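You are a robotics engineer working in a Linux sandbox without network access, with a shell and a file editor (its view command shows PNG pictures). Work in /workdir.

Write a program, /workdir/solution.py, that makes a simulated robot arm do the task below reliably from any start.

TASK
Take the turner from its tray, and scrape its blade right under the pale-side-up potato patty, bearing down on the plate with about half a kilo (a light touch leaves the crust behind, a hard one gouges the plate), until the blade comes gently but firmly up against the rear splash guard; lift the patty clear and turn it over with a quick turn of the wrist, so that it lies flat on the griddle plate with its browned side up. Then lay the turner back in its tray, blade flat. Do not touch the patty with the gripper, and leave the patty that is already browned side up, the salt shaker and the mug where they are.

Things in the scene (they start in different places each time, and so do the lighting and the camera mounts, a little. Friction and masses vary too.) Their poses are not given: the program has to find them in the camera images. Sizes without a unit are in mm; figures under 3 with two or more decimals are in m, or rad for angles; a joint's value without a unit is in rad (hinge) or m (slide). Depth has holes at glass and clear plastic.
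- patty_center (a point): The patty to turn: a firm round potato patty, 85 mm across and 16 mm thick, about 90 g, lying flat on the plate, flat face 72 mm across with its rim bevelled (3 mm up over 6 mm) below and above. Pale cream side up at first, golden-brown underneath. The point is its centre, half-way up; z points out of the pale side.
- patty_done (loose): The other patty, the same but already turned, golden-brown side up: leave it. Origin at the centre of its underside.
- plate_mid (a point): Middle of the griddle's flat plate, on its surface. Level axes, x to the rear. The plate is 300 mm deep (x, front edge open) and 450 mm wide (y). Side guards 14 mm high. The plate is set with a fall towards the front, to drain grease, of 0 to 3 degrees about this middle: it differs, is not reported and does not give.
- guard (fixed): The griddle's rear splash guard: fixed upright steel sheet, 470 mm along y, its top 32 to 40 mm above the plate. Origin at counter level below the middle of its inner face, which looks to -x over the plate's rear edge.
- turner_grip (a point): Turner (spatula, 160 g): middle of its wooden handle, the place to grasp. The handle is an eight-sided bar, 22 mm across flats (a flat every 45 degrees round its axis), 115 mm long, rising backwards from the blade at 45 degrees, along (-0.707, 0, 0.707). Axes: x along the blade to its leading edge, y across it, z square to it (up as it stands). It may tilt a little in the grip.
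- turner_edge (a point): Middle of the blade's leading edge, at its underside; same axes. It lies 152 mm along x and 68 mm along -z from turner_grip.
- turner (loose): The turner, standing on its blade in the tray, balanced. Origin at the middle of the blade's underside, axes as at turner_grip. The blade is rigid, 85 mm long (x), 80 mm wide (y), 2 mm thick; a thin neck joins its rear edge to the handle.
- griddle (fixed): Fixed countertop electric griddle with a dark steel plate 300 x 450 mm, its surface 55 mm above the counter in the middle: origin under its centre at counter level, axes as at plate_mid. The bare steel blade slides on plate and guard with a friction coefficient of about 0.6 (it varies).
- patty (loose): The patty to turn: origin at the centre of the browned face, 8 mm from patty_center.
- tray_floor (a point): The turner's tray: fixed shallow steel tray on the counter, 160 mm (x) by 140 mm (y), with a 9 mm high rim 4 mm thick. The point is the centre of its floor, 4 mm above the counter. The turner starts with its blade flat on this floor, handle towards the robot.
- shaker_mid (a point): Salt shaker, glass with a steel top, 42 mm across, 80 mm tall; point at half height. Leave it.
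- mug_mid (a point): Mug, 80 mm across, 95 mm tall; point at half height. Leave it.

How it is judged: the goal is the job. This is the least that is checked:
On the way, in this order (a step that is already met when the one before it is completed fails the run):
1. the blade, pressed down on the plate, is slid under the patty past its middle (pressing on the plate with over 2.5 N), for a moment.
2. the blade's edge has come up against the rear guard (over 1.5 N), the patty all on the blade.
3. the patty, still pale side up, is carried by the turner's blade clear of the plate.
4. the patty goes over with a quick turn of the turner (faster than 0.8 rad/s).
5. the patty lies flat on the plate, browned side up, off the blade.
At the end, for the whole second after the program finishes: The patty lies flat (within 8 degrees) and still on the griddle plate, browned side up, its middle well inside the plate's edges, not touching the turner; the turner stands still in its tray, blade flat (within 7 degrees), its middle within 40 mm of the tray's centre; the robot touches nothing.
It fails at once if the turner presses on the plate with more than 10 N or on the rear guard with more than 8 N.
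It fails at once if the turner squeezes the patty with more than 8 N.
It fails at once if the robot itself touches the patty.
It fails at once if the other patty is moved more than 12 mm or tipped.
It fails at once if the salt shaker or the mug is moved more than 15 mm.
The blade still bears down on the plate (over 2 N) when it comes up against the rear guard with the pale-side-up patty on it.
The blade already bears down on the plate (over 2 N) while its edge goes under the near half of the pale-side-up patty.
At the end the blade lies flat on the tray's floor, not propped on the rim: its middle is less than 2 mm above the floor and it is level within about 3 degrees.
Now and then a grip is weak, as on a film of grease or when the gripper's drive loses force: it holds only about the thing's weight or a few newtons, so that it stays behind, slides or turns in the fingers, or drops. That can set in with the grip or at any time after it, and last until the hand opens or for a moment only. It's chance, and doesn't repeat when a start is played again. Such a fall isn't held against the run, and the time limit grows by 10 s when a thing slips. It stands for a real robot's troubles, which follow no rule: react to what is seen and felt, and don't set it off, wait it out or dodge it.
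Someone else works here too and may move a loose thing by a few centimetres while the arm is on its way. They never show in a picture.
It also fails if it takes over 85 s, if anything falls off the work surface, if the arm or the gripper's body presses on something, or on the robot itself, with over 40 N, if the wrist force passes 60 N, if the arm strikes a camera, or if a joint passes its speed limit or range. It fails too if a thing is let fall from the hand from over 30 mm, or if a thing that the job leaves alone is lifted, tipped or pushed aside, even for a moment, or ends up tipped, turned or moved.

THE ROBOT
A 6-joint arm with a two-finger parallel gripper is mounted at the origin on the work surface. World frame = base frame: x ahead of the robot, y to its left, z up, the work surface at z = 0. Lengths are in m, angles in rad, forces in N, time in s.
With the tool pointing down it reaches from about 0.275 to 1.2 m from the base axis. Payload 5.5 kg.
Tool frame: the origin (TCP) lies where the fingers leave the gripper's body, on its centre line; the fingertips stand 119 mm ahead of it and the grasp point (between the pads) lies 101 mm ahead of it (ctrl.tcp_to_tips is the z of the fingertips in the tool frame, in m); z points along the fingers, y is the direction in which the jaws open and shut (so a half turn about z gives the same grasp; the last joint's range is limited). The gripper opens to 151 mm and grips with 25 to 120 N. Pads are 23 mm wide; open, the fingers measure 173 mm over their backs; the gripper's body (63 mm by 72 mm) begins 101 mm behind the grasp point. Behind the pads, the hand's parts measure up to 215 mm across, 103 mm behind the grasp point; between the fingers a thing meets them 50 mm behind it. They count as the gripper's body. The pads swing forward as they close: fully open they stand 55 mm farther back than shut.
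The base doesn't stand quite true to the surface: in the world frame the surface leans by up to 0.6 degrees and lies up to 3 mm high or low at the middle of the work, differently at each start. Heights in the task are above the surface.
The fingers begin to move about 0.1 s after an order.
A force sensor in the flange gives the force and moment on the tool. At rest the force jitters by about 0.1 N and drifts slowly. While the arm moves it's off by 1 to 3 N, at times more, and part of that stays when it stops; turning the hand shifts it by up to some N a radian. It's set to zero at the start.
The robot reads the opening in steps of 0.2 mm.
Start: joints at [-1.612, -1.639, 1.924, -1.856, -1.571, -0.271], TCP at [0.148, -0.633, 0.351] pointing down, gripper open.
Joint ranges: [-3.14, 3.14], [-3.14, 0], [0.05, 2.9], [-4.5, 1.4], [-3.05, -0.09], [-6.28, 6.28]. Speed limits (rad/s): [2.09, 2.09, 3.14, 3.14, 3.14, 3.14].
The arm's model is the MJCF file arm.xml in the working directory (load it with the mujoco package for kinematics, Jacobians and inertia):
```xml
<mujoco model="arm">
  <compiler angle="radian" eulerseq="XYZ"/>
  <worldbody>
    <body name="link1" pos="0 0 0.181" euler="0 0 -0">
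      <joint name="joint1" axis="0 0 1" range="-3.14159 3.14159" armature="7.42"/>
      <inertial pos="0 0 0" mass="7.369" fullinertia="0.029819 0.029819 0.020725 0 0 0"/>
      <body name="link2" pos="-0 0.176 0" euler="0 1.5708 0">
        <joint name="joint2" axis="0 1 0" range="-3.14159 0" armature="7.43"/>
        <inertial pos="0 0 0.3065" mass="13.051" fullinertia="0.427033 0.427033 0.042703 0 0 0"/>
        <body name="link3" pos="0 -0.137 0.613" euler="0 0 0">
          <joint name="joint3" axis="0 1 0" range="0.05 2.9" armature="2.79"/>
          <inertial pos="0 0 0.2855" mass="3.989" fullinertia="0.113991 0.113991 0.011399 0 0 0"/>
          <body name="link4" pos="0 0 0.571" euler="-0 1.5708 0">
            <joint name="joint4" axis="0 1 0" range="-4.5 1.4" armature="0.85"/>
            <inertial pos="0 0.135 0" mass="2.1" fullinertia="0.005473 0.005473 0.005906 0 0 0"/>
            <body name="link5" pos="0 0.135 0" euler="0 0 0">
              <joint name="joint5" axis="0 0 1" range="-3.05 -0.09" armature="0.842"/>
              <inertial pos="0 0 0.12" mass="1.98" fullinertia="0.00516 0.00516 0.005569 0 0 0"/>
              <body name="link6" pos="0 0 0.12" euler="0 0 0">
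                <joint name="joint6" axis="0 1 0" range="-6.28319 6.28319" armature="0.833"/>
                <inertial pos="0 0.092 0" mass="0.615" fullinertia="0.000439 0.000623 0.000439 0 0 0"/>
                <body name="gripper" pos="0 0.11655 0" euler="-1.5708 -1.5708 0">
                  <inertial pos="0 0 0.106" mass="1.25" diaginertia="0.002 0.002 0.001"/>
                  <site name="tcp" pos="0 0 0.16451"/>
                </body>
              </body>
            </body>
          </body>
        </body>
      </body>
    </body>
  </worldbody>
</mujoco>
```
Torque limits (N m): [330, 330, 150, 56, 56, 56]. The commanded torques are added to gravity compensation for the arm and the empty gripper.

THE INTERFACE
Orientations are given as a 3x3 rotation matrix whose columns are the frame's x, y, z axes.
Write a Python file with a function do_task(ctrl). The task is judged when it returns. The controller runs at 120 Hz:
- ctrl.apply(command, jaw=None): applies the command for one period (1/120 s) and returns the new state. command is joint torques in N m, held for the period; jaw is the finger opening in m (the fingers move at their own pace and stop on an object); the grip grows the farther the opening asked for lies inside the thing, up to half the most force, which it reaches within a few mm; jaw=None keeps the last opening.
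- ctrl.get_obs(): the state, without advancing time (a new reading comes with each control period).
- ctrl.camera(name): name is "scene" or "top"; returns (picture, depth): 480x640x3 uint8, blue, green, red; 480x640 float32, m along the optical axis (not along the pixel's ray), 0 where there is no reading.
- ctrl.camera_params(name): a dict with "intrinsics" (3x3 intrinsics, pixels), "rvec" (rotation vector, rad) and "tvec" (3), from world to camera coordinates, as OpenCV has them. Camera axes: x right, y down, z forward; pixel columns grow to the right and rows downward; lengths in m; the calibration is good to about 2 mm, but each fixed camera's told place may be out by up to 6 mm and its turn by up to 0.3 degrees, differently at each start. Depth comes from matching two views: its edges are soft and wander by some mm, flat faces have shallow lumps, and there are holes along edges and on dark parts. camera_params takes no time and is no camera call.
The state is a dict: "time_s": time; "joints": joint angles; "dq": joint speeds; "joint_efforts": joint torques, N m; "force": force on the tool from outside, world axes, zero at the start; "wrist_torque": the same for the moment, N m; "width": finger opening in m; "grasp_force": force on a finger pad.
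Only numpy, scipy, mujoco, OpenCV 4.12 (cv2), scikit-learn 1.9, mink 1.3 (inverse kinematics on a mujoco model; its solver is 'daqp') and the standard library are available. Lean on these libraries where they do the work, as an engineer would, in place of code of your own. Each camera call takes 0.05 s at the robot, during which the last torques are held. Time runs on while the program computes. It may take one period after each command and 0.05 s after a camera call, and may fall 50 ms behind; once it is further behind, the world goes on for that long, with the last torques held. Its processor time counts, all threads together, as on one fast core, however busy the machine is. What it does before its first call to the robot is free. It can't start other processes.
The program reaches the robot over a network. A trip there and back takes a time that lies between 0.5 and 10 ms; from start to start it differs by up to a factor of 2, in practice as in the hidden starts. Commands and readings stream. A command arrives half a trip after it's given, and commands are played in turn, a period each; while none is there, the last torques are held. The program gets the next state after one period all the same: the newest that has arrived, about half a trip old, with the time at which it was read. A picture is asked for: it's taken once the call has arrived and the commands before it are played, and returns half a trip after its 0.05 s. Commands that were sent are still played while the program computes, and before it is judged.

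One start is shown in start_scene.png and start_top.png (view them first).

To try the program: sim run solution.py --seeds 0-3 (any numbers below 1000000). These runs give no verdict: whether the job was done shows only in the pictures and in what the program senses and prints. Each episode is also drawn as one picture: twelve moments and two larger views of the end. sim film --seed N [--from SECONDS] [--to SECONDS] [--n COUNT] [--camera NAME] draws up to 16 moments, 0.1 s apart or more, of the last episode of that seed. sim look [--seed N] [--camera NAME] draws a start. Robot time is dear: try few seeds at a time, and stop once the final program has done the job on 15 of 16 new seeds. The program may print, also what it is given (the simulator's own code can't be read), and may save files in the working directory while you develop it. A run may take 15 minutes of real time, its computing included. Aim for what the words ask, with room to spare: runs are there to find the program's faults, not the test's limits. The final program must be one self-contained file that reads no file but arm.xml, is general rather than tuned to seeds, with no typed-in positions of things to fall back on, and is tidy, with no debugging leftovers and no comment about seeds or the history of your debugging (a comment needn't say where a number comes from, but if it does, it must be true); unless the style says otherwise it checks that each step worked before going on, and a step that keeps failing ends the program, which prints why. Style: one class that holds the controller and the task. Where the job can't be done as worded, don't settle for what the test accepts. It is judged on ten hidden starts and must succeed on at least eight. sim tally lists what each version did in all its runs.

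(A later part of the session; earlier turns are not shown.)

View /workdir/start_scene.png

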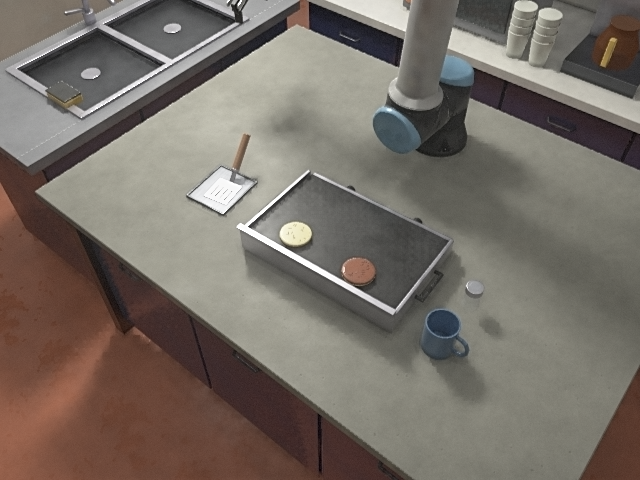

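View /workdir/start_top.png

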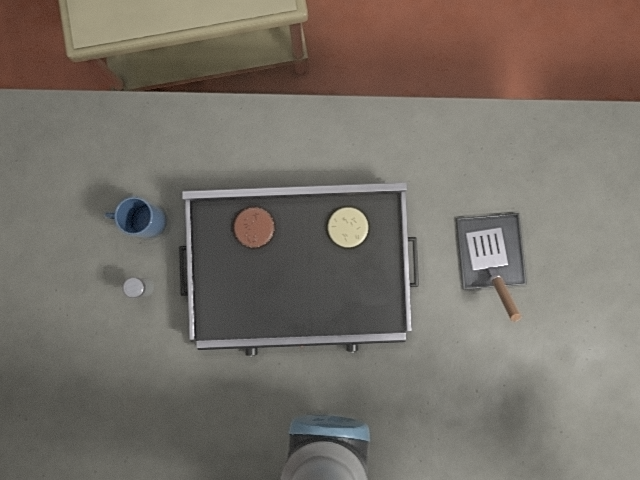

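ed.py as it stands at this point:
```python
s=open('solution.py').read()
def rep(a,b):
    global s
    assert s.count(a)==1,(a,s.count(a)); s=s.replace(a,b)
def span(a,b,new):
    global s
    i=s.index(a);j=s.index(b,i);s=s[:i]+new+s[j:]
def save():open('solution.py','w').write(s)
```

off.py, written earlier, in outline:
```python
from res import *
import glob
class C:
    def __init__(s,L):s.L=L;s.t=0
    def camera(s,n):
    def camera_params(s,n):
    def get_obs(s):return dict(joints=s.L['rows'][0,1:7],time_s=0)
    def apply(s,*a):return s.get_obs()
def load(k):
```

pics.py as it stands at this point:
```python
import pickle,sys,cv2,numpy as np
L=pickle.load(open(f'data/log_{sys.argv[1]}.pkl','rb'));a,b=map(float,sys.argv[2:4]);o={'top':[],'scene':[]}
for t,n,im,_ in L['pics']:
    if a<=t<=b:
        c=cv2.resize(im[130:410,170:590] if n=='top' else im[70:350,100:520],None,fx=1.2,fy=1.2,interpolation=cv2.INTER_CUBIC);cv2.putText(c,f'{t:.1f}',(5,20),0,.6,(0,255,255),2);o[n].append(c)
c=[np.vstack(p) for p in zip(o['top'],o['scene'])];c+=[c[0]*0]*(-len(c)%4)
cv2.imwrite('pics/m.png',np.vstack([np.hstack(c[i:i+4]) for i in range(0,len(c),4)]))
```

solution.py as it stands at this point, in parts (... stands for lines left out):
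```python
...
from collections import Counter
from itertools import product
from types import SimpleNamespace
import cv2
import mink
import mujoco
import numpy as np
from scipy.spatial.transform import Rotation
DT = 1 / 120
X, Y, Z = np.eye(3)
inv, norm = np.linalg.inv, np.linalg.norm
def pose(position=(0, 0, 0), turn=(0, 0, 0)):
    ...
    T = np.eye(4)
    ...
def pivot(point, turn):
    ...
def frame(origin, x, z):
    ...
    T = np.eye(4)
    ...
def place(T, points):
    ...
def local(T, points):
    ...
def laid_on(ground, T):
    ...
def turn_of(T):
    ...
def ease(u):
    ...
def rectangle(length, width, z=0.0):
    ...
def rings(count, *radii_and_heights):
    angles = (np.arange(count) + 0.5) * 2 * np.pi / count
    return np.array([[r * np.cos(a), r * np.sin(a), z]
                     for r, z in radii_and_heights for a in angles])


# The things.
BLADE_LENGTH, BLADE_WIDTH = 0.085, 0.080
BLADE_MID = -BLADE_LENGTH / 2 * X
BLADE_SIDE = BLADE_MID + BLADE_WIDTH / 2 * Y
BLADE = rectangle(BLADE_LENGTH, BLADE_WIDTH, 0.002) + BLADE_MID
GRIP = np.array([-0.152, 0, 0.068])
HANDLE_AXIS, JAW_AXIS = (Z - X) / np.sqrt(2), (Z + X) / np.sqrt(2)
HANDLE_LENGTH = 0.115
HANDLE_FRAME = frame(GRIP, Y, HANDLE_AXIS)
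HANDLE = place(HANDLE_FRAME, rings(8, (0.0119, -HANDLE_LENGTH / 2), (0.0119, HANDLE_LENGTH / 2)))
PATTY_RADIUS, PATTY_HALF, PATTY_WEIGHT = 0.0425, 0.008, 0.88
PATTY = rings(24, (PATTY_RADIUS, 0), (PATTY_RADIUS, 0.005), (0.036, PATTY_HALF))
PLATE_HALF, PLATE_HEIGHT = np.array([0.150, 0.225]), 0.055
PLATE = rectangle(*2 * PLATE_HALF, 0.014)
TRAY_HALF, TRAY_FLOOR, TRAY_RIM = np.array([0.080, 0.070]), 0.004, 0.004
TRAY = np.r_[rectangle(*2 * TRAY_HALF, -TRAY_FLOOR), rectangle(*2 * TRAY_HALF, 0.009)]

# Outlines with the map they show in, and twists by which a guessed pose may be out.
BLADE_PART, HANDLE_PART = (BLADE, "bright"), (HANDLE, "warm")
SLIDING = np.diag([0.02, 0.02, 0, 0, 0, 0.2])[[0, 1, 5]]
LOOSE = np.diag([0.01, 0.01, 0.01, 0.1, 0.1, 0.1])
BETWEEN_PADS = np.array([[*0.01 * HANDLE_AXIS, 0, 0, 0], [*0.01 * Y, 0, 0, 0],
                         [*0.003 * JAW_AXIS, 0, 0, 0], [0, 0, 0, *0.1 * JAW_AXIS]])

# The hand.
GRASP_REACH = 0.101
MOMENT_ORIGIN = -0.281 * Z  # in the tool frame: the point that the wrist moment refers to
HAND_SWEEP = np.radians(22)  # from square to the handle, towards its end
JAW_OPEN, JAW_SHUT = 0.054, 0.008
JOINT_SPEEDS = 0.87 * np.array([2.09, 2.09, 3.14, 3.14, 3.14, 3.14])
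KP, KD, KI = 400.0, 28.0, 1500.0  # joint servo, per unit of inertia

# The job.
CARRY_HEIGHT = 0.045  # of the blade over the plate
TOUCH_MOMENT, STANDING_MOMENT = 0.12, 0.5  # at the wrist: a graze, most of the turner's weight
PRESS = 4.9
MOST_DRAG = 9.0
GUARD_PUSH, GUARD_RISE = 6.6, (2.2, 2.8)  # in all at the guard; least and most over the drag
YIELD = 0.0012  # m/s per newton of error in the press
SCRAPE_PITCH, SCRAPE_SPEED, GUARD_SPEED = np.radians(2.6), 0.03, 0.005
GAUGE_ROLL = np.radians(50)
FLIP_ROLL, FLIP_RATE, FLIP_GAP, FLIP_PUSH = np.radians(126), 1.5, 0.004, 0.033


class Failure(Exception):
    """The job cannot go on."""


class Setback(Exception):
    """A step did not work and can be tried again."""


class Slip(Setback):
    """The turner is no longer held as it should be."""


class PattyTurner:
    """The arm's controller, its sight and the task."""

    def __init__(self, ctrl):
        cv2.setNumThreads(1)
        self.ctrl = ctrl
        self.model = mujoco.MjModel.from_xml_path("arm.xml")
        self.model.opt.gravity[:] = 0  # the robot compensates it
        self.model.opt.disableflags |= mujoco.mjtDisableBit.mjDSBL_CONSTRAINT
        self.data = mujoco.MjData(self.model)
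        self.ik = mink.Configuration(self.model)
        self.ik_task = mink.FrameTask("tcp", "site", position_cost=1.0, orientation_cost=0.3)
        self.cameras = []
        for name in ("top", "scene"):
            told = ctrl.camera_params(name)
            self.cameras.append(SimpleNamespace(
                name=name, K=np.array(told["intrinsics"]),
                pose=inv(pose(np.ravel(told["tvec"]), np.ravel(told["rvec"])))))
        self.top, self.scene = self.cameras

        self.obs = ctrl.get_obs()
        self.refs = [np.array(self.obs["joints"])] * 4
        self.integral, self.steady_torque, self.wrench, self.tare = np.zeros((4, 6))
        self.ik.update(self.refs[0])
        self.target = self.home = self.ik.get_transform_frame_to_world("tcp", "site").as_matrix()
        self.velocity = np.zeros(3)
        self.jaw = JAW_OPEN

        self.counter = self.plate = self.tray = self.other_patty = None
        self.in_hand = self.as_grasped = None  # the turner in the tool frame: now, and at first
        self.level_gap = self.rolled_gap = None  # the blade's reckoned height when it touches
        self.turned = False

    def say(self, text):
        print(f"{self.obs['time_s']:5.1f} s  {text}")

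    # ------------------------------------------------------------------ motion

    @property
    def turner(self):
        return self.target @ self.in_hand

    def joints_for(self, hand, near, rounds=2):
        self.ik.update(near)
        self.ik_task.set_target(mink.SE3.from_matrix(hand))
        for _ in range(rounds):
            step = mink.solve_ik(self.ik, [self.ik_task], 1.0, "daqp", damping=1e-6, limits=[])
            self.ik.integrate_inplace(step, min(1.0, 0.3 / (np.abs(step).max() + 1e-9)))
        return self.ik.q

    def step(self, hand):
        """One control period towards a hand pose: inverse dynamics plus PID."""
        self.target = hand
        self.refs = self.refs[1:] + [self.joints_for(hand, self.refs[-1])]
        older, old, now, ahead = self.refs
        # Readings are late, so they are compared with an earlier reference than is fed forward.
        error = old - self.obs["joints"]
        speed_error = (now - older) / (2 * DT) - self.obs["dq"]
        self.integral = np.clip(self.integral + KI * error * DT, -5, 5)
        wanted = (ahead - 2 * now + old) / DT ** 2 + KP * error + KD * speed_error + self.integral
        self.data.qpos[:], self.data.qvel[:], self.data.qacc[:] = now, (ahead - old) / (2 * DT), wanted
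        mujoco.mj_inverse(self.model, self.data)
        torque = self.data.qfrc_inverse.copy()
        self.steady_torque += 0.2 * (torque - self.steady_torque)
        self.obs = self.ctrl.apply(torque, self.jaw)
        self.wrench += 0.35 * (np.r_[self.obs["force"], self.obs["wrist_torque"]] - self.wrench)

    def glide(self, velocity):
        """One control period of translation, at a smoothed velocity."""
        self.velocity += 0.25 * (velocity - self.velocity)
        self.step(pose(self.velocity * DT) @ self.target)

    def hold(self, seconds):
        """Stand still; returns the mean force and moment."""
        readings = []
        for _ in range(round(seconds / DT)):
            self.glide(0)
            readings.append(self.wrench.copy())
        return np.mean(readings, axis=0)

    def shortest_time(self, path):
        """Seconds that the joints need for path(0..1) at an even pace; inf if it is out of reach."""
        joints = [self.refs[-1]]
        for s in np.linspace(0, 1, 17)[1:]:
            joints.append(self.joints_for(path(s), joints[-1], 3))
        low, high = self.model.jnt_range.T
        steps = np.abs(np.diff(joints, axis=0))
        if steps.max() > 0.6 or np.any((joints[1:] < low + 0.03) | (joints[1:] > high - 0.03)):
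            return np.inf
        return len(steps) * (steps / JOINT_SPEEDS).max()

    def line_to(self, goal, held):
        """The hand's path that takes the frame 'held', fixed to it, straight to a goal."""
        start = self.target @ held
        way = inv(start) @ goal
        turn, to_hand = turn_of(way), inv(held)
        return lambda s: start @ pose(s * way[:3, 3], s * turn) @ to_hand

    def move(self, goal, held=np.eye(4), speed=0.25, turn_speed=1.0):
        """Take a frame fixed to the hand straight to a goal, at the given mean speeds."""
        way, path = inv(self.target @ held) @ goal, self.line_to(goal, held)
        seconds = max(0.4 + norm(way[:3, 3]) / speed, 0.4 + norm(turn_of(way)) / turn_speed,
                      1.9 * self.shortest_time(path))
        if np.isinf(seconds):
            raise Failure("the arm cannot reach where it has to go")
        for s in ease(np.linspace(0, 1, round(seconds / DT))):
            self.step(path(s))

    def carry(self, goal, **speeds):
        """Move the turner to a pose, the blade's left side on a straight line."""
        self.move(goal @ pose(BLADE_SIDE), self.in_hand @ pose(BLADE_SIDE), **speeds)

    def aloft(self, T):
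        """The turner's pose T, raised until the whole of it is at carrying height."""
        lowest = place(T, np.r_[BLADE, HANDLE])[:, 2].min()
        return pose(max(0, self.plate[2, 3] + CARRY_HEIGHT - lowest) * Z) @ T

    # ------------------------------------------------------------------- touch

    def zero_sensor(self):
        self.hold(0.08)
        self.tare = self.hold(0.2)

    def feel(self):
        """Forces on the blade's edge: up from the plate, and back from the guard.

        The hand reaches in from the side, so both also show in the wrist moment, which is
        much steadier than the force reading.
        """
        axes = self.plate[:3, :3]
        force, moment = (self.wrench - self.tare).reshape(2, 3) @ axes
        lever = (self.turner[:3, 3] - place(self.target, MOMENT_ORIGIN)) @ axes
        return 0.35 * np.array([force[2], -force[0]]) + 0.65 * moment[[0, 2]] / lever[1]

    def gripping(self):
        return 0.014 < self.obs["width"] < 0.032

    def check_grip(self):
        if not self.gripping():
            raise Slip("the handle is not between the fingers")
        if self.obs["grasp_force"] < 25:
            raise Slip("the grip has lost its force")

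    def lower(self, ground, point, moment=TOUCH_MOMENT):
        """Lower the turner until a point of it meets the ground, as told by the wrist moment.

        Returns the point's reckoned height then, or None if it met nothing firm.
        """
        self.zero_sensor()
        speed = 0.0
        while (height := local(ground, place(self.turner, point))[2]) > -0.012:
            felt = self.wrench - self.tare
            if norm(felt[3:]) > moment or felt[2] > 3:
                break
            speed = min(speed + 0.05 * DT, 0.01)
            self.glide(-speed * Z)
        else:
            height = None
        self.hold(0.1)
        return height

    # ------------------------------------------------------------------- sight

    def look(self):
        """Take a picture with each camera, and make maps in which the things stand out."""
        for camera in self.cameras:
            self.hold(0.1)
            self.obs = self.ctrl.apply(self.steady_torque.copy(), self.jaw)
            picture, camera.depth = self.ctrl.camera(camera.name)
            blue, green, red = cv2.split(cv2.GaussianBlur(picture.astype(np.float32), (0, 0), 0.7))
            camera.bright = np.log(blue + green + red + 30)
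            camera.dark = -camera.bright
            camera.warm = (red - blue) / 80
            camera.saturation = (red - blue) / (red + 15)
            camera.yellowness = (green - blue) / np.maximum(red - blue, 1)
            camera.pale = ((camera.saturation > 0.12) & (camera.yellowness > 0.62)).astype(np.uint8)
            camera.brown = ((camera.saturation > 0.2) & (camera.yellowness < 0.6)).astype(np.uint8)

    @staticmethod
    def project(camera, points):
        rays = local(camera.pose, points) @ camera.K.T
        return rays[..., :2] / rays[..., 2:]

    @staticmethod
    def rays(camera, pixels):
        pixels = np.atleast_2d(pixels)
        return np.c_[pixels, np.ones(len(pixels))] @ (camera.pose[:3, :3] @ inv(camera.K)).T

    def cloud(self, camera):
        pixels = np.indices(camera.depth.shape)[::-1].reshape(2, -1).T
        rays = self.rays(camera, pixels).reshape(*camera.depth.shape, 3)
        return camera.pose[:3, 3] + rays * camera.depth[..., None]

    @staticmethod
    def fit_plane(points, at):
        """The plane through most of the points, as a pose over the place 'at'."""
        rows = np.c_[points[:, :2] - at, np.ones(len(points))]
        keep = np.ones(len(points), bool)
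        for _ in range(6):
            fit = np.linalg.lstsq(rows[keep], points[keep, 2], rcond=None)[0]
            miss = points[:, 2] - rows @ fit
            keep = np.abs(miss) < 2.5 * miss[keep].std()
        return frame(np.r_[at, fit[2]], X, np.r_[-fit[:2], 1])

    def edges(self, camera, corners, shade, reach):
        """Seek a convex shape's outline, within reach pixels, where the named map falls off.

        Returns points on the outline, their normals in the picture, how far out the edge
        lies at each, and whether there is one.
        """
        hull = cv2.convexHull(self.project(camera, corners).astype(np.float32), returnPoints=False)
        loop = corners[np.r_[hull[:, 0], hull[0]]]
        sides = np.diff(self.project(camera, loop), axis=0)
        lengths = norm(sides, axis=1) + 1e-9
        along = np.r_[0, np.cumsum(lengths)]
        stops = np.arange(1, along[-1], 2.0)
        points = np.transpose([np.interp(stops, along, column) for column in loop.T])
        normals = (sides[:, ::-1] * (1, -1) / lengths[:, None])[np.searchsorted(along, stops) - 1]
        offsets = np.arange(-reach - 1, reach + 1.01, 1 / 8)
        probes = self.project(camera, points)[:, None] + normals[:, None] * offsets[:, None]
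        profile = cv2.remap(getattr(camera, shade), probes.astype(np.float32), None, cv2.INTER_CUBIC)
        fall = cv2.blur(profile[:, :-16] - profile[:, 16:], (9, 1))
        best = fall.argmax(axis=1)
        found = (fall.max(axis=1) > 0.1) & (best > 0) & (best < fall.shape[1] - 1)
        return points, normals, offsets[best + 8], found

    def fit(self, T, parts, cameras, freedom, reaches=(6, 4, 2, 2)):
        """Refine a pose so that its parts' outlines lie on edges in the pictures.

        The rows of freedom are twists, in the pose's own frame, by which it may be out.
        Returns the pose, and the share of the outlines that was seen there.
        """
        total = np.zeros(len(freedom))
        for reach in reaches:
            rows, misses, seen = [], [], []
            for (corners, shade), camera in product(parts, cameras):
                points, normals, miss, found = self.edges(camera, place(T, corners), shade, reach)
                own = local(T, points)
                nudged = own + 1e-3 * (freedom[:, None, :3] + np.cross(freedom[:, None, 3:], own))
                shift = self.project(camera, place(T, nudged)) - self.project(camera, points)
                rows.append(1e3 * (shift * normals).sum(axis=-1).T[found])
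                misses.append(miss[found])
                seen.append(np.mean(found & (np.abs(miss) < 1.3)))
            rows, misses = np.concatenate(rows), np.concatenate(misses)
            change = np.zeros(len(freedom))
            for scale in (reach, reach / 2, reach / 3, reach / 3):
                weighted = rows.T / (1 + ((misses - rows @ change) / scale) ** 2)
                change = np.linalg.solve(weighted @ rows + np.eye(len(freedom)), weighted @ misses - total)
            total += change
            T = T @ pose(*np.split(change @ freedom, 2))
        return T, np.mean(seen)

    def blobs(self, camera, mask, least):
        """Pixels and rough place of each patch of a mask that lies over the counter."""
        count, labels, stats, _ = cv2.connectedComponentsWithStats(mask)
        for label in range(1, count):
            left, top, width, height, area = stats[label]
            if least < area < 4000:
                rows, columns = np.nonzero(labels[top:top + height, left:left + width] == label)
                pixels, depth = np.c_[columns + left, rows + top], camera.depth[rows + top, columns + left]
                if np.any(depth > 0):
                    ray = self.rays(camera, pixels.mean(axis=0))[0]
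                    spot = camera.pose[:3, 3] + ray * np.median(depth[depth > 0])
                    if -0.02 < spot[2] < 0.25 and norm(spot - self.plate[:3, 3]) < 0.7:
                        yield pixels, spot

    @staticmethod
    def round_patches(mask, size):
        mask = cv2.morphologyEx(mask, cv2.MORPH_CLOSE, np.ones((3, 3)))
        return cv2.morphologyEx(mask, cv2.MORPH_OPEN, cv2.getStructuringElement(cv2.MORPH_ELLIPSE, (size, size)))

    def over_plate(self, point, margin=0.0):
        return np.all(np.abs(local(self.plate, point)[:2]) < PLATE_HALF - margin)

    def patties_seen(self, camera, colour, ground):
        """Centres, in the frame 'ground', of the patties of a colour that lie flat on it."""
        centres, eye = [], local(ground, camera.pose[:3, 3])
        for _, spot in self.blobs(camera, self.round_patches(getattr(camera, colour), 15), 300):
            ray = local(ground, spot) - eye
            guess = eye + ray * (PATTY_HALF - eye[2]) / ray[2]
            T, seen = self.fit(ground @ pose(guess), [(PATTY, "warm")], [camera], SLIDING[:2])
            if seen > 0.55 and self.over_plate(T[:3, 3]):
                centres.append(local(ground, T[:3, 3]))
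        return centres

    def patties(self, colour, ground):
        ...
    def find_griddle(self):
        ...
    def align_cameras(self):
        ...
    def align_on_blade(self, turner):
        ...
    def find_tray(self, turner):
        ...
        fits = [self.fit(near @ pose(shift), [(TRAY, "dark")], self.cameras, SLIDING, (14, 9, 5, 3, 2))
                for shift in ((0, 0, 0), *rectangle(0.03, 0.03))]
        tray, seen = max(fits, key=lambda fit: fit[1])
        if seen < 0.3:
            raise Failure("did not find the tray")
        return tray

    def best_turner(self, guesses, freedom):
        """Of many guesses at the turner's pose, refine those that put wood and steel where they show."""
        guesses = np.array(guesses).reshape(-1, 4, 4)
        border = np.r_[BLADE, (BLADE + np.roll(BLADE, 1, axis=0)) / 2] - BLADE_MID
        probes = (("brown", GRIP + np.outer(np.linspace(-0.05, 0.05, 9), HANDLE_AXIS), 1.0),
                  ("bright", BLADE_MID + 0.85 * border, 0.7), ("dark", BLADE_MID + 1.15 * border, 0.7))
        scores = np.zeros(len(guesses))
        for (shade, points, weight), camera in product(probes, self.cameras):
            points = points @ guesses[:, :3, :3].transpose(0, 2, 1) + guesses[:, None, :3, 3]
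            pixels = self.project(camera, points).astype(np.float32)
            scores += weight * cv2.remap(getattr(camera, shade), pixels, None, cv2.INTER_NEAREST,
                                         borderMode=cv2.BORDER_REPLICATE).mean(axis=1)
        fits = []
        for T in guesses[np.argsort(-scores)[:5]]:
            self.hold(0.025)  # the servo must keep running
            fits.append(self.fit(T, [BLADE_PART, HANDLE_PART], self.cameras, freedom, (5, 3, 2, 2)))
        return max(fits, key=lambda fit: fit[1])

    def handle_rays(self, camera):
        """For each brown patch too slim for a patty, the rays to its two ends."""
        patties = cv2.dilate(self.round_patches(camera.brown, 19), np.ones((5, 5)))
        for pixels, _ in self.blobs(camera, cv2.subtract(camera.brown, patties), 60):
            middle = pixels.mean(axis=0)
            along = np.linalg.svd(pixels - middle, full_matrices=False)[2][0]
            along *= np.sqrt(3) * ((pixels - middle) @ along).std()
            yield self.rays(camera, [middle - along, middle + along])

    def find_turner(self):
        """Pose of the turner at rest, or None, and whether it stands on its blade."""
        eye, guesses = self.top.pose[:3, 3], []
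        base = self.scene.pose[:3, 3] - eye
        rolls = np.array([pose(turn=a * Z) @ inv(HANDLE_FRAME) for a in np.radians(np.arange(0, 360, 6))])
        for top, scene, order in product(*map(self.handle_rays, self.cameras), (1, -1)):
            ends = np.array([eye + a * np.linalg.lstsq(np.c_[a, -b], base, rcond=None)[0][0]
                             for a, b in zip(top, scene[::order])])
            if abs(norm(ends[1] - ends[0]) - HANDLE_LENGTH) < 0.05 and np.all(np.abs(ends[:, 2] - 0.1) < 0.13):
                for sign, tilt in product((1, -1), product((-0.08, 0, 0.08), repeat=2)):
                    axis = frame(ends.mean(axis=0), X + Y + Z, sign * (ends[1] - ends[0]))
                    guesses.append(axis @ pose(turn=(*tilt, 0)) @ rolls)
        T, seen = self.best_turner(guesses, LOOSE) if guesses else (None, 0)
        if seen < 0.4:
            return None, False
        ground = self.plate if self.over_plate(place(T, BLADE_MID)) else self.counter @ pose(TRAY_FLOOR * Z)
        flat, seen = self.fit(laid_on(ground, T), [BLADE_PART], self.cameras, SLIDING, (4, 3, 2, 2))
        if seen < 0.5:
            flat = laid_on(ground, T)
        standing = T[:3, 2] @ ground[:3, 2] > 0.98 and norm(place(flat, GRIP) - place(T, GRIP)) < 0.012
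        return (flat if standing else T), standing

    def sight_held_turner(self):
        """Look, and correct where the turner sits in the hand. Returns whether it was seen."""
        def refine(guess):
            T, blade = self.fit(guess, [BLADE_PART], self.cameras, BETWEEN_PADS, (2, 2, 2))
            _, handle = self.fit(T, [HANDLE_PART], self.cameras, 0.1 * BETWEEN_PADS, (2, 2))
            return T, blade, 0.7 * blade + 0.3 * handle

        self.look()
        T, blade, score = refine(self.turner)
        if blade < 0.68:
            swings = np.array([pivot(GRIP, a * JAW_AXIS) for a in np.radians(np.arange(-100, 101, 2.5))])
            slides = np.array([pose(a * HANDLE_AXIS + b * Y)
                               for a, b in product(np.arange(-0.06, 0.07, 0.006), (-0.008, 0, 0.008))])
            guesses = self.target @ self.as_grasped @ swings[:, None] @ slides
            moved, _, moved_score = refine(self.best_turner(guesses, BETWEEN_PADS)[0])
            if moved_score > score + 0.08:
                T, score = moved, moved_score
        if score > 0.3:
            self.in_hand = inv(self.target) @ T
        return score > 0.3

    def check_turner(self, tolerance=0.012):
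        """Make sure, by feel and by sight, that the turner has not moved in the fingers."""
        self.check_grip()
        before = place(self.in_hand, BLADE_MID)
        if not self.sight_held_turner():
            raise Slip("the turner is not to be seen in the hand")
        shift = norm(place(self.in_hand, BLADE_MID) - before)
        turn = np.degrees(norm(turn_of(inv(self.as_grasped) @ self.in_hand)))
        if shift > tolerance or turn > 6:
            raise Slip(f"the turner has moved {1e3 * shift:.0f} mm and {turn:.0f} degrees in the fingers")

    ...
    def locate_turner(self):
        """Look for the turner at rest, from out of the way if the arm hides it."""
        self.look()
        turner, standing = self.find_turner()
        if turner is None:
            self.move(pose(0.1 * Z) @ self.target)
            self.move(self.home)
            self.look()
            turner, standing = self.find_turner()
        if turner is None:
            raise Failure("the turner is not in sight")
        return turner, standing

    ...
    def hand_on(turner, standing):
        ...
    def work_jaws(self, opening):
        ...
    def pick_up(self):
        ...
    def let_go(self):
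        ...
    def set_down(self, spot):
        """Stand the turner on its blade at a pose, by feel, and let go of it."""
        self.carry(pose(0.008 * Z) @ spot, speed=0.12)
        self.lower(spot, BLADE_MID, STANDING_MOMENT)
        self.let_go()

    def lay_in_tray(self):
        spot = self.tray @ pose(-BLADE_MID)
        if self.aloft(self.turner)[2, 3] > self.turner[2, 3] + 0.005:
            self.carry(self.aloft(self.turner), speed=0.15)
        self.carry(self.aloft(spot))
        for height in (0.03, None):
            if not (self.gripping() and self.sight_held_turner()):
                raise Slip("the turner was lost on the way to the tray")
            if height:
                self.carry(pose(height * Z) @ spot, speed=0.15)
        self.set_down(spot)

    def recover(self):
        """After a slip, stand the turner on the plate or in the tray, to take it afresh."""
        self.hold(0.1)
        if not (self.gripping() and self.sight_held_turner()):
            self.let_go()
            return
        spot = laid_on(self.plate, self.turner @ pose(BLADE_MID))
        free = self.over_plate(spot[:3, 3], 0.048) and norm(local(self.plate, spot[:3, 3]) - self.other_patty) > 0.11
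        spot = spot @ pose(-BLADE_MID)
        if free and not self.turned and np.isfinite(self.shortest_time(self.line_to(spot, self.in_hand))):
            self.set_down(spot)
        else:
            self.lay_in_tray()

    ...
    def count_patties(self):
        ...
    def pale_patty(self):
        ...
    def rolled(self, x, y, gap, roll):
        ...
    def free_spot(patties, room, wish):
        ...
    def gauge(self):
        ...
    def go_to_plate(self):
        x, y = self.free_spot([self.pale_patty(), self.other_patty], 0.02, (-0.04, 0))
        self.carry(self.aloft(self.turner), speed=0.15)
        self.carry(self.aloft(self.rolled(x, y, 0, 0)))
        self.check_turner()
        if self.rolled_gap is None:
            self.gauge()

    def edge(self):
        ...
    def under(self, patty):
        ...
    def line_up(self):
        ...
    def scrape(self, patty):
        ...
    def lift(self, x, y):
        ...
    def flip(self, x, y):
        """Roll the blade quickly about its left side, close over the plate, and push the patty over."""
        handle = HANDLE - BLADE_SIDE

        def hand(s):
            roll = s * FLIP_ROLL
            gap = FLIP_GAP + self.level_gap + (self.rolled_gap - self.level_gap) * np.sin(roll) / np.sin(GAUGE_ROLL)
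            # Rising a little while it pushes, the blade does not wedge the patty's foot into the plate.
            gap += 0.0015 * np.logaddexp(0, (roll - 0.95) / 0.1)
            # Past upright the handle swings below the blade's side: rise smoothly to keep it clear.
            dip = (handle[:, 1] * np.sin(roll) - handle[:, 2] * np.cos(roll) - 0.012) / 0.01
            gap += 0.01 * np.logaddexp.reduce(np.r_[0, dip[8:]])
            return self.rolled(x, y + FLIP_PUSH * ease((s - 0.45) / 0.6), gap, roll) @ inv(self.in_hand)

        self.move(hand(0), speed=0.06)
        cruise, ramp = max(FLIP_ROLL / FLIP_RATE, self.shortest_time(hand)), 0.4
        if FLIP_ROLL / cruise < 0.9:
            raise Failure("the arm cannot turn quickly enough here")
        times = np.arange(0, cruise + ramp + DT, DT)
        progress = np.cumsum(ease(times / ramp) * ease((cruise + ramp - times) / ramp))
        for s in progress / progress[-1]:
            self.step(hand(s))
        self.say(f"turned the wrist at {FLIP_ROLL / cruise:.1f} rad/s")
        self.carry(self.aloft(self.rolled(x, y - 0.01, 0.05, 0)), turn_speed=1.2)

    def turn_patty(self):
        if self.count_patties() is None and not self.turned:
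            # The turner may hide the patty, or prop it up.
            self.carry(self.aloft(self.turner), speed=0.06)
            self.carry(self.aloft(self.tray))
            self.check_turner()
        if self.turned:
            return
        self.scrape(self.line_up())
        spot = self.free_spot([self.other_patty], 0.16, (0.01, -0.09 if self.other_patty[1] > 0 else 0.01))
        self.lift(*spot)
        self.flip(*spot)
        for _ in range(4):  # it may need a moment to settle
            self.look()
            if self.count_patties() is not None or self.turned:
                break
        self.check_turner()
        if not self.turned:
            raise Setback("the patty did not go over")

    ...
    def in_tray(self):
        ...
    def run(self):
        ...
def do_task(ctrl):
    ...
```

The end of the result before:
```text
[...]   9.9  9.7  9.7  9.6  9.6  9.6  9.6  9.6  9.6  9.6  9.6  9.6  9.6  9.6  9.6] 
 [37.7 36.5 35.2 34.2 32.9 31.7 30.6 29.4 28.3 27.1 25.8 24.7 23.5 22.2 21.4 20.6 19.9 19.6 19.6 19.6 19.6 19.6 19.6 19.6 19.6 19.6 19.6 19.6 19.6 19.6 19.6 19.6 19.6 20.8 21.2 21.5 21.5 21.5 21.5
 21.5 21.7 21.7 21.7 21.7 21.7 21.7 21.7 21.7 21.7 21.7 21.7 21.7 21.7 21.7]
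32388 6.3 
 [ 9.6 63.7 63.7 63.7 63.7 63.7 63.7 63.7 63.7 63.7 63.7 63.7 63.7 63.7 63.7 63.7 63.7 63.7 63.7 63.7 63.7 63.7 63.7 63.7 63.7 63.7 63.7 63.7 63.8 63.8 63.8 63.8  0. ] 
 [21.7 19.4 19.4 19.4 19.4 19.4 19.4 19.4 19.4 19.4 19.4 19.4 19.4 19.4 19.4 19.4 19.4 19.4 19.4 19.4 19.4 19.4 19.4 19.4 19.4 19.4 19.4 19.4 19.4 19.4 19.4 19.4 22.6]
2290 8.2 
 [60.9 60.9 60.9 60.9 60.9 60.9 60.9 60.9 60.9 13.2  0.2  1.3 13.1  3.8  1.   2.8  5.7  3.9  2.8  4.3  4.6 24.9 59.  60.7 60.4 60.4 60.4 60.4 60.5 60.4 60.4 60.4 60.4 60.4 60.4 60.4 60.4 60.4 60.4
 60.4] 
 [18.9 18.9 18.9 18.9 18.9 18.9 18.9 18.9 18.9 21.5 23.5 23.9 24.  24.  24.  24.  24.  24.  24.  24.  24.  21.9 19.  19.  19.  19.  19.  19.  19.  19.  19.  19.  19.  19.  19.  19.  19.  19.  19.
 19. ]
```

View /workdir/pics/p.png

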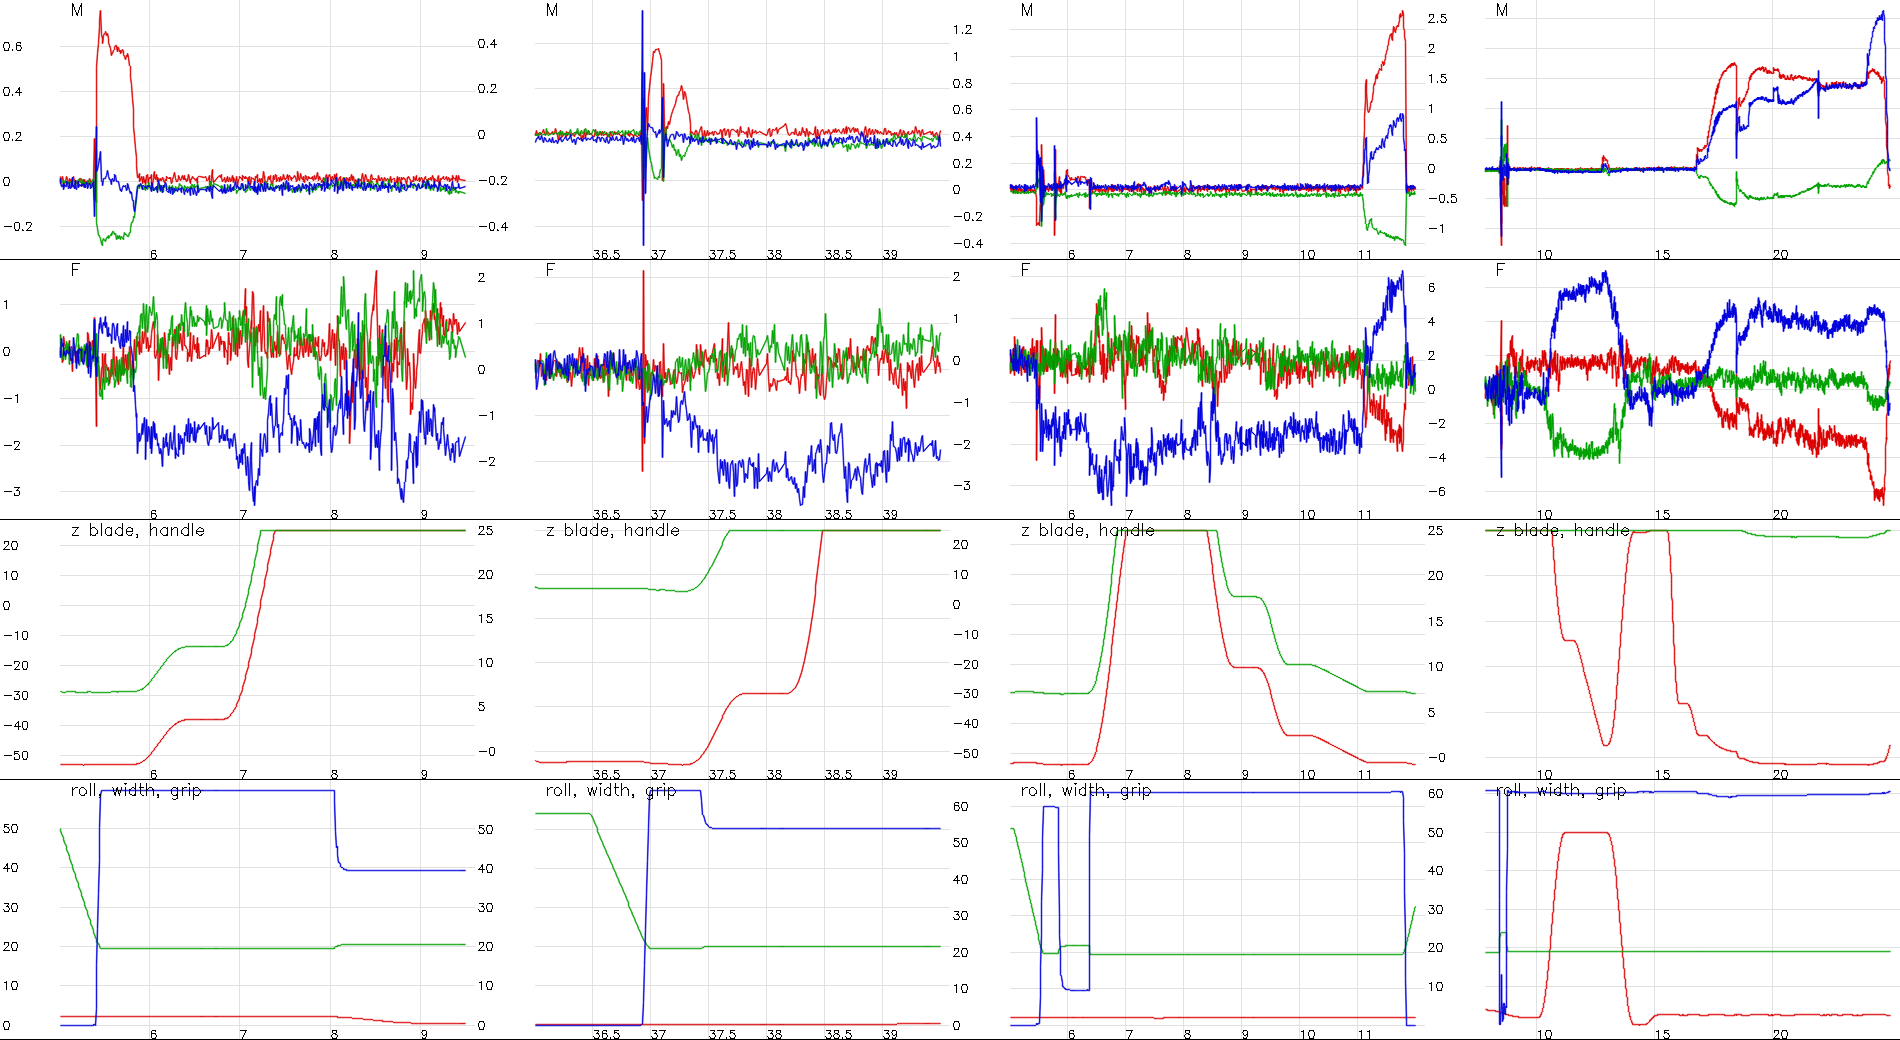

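```bash
cd /workdir; python - <<'E'
from ed import *
rep('''        if self.obs["grasp_force"] < 25:
            raise Slip("the grip has lost its force")''','''        if self.obs["grasp_force"] < 0.93 * GRIP_FORCE:
            raise Slip(f"the grip has weakened to {self.obs['grasp_force']:.0f} N")''')
rep("JAW_OPEN, JAW_SHUT = 0.054, 0.008","JAW_OPEN, JAW_SHUT, JAW_SPEED, GRIP_FORCE = 0.054, 0.008, 0.07, 60.0")
rep("TOUCH_MOMENT, STANDING_MOMENT = 0.12, 0.5  # at the wrist: a graze, most of the turner's weight\nPRESS = 4.9\n",
    "TOUCH_MOMENT = 0.12  # at the wrist, when the blade grazes something\nBUMP_FORCE = 12.0\nPRESS, STANDING_PRESS = 4.9, 1.4\n")
rep("def lower(self, ground, point, moment=TOUCH_MOMENT)","def lower(self, ground, point)");rep("> moment or","> TOUCH_MOMENT or")
rep("        self.turned = False\n","        self.scraped = self.turned = False\n")
rep('''        for s in ease(np.linspace(0, 1, round(seconds / DT))):
            self.step(path(s))
''','''        usual = self.wrench[:3].copy()
        for s in ease(np.linspace(0, 1, round(seconds / DT))):
            before = self.target[:3, 3]
            self.step(path(s))
            usual += 3 * DT * (self.wrench[:3] - usual)
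            if norm(bump := self.wrench[:3] - usual) > BUMP_FORCE:
                self.velocity = (self.target[:3, 3] - before) / DT
                for _ in range(60):
                    self.glide(0.04 * bump / norm(bump))
                self.hold(0.2)
                raise Setback("the hand ran into something")
''')
span("    def best_turner","    def handle_rays",'''    def likeness(self, guesses):
        """How well each guess at the turner's pose puts wood and steel where they show."""
        def sample(camera, shade, points):
            points = points @ guesses[:, :3, :3].transpose(0, 2, 1) + guesses[:, None, :3, 3]
            pixels = self.project(camera, points).astype(np.float32)
            return cv2.remap(shade, pixels, None, cv2.INTER_NEAREST), local(camera.pose, points)[..., 2]

        border = np.r_[BLADE, (BLADE + np.roll(BLADE, 1, axis=0)) / 2] - BLADE_MID
        scores = np.zeros(len(guesses))
        for camera in self.cameras:
            wood, _ = sample(camera, camera.brown, GRIP + np.outer(np.linspace(-0.05, 0.05, 8), HANDLE_AXIS))
            inside, _ = sample(camera, camera.bright, BLADE_MID + 0.85 * border)
            outside, _ = sample(camera, camera.bright, BLADE_MID + 1.15 * border)
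            depth, expected = sample(camera, camera.depth, BLADE_MID + 0.6 * border)
            off = np.where(depth > 0, np.minimum(np.abs(depth - expected) / 0.03, 1), 0.4)
            scores += np.mean(wood + 0.7 * np.clip(inside - outside, 0, 0.6) - off, axis=1)
        return scores

    def best_turner(self, guesses, freedom):
        """Refine the likeliest of many guesses at the turner's pose; returns the best fit."""
        guesses = np.array(guesses).reshape(-1, 4, 4)
        scores, fits = [], []
        for batch in np.array_split(guesses, 8):
            self.hold(0.02)  # the servo must keep running
            scores.extend(self.likeness(batch))
        for T in guesses[np.argsort(scores)[-4:]]:
            self.hold(0.02)
            fits.append(self.fit(T, [BLADE_PART, HANDLE_PART], self.cameras, freedom, (5, 3, 2, 2)))
        return max(fits, key=lambda fit: fit[1])

''')
span("        T, seen = self.best_turner(guesses, LOOSE)","    def sight_held_turner",'''        guesses = np.array(guesses).reshape(-1, 4, 4)
        # Neither does the blade float, nor is it sunk into what it rests on.
        lowest = (guesses[:, 2, :3] @ BLADE.T).min(axis=1) + guesses[:, 2, 3] - self.counter[2, 3]
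        lowest -= PLATE_HEIGHT * self.over_plate(guesses[:, :3] @ np.r_[BLADE_MID, 1])
        guesses = guesses[(lowest > -0.012) & (lowest < 0.025)]
        T, seen = self.best_turner(guesses, LOOSE) if len(guesses) > 8 else (None, 0)
        if seen < 0.35:
            return None, False
        ground = self.plate if self.over_plate(place(T, BLADE_MID)) else self.counter @ pose(TRAY_FLOOR * Z)
        flat, seen = self.fit(laid_on(ground, T), [BLADE_PART], self.cameras, SLIDING, (4, 3, 2, 2))
        if seen < 0.5:
            flat = laid_on(ground, T)
        standing = T[:3, 2] @ ground[:3, 2] > 0.97 and norm(place(flat, GRIP) - place(T, GRIP)) < 0.014
        return (flat if standing else T), standing

''')
rep("np.abs(local(self.plate, point)[:2]) < PLATE_HALF - margin)","np.abs(local(self.plate, point)[..., :2]) < PLATE_HALF - margin, axis=-1)")
rep("or turn > 6:","or turn > 4:")
span("    @staticmethod\n    def hand_on","    def recover",'''    @staticmethod
    def grasp(flat=0, sweep=HAND_SWEEP, reach=GRASP_REACH):
        """The hand in the turner's frame, coming from the right or so many flats further round."""
        back = -np.cos(sweep) * Y + np.sin(sweep) * HANDLE_AXIS
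        hand = frame(GRIP + reach * back, np.cross(JAW_AXIS, back), -back)
        return pivot(GRIP, flat * np.pi / 4 * HANDLE_AXIS) @ hand

    def approach(self, hand):
        """Bring the open hand up to just short of a pose, over the top if it is far."""
        before = pose(0.015 * Z) @ hand @ pose(-0.06 * Z)
        tips, there = place(self.target, GRASP_REACH * Z), place(before, GRASP_REACH * Z)
        safe = self.plate[2, 3] + 0.17
        if norm(tips - there) > 0.06 and tips[2] < safe:
            self.move(pose((safe - tips[2]) * Z) @ self.target)
            self.move(pose(max(0, safe - there[2]) * Z) @ before)
        self.move(before)

    def take(self, hand, turner, speed):
        """Go to a pose and shut the jaws slowly, the hand giving way to what they meet."""
        self.move(hand, speed=speed)
        self.in_hand = self.as_grasped = inv(hand) @ turner
        self.zero_sensor()
        for _ in range(round(((JAW_OPEN - JAW_SHUT) / JAW_SPEED + 0.2) / DT)):
            self.jaw = max(JAW_SHUT, self.jaw - JAW_SPEED * DT)
            self.glide(np.clip(YIELD * (self.wrench - self.tare)[:3], -0.02, 0.02))
        self.hold(0.05)

    def take_standing(self, turner):
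        for _ in range(4):
            self.approach(turner @ self.grasp())
            earlier, (turner, standing) = turner, self.locate_turner()
            if not standing:
                raise Setback("the turner does not stand on its blade")
            if norm(place(turner, GRIP) - place(earlier, GRIP)) < 0.005:
                break
        else:
            raise Setback("the turner does not keep still")
        # Aimed a little high, the jaws rather raise the turner than press it down.
        self.take(pose(0.003 * Z) @ turner @ self.grasp(), turner, speed=0.12)
        self.check_grip()
        self.carry(pose((0.008 if self.over_plate(turner[:3, 3]) else 0.015) * Z) @ self.turner, speed=0.05)
        self.check_turner()
        self.say("holding the turner")

    def stand_up(self, turner):
        """Take a fallen turner from above, with the fingertips, and stand it in its tray."""
        self.say("the turner has fallen")
        choices = []
        for flat, sweep, spin in product(range(8), (HAND_SWEEP, 0.75), (0, np.pi)):
            grasp = self.grasp(flat, sweep, GRASP_REACH + 0.011) @ pose(turn=spin * Z)
            hand, back = turner @ grasp, -grasp[:3, 2]
            # With the turner stood up, the hand must clear the counter, and the griddle on its left.
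            if back[2] > (0.45 if back[1] > 0 else 0.2) and (hand[2, 2] < -0.6 or turner[2, 2] > 0.9):
                choices.append((2 * abs(hand[2, 1]) + hand[2, 2] + 0.1 * norm(turn_of(inv(self.target) @ hand)), hand))
        if not choices:
            raise Failure("the turner lies so that the hand cannot take it and stand it up")
        hand = min(choices, key=lambda choice: choice[0])[1]
        self.approach(hand)
        self.take(hand, turner, speed=0.04)
        spot = self.tray @ pose(-BLADE_MID)
        for goal in (pose(0.02 * Z) @ self.aloft(self.turner), pose(0.04 * Z) @ self.aloft(spot)):
            if not self.gripping():
                raise Slip("the handle is not between the fingers")
            self.carry(goal)
        self.set_down(spot, height=0.02)

    def pick_up(self):
        turner, standing = self.locate_turner()
        (self.take_standing if standing else self.stand_up)(turner)

    def withdraw(self):
        self.jaw, self.in_hand = JAW_OPEN, None
        self.hold(0.35)
        self.move(self.target @ pose(-0.06 * Z), speed=0.15)

    def set_down(self, spot, height=0.008):
        """Stand the turner on its blade at a pose, by feel, and let go of it."""
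        self.carry(pose(height * Z) @ spot, speed=0.12)
        self.lower(spot, BLADE_MID)
        for tick in range(round(0.7 / DT)):
            if tick * DT > 0.3:
                self.jaw += JAW_SPEED * DT
            self.glide(YIELD * (self.feel(1.0)[0] - STANDING_PRESS) * Z)
        self.withdraw()

    def lay_in_tray(self):
        spot = self.tray @ pose(-BLADE_MID)
        stops = [pose(0.025 * Z) @ spot]
        if norm(local(spot, self.turner[:3, 3])[:2]) > 0.035:
            self.carry(self.aloft(self.turner), speed=0.15)
            stops.insert(0, self.aloft(spot))
        for stop in stops:
            self.carry(stop)
            if not (self.gripping() and self.sight_held_turner()):
                raise Slip("the turner was lost on the way to the tray")
        self.set_down(spot)

''')
rep("            self.let_go()\n","            self.withdraw()\n")
rep("def feel(self):","def feel(self, share=0.35):");rep("much steadier than the force reading.\n","much steadier than the force reading; share is the weight given to the latter.\n")
rep("        return 0.35 * np.array([force[2], -force[0]]) + 0.65 * moment[[0, 2]] / lever[1]","        return share * np.array([force[2], -force[0]]) + (1 - share) * moment[[0, 2]] / lever[1]")
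rep("""        self.carry(self.aloft(self.turner), speed=0.15)
        self.carry(self.aloft(self.rolled""","""        self.carry(self.aloft(self.turner), speed=0.15)
        self.check_grip()
        self.carry(self.aloft(self.rolled""")
rep("        self.move(hand(0), speed=0.06)\n","        self.move(hand(0), speed=0.06)\n        self.check_grip()\n")
rep("        self.scrape(self.line_up())\n","""        patty = self.line_up()
        if not (self.scraped and self.under(patty)):
            self.scraped = False
            self.scrape(patty)
            self.scraped = True
""")
rep("""            self.look()
            raise Setback("the patty is not sq""","""            self.look()
            self.scraped = False
            raise Setback("the patty is not sq""")
rep("""        self.flip(*spot)
""","""        self.flip(*spot)
        self.scraped = False
""")
span("        spot = laid_on(self.plate, self.turner @ pose(BLADE_MID))","        if free and",'''        spot = laid_on(self.plate, self.turner @ pose(BLADE_MID))
        free = self.over_plate(spot[:3, 3], 0.045) and norm(local(self.plate, spot[:3, 3]) - self.other_patty) > 0.105
        spot = spot @ pose(-BLADE_MID)
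''')
save()
E
cat > o2.py <<'E'
from off import *
o=[]
for k,t in((73204,36.6),(87283,37.7),(81406,57.5),(81406,39.1)):
    r,at,ts=load(k);at(t);T,s=r.find_turner();print(k,s,None if T is None else np.degrees(turn_of(T)));c=[]
    for cam in r.cameras:
        im=r.ctrl.camera(cam.name)[0].copy()
        if T is not None:
          for V in(HANDLE,BLADE):cv2.polylines(im,[cv2.convexHull(np.round(r.project(cam,place(T,V))).astype('i4'))],True,(0,255,0))
        c.append(im[100:380,130:580])
    o.append(np.vstack(c))
cv2.imwrite('pics/m.png',np.hstack(o))
E
python o2.py
```

View /workdir/pics/m.png

```text
73204 False [-106.3     2.6    -9.22]
87283 False [-130.46   15.81    8.89]
81406 False [ 16.96 -20.76  59.88]
81406 False [ 16.64 -20.83  60.09]
```

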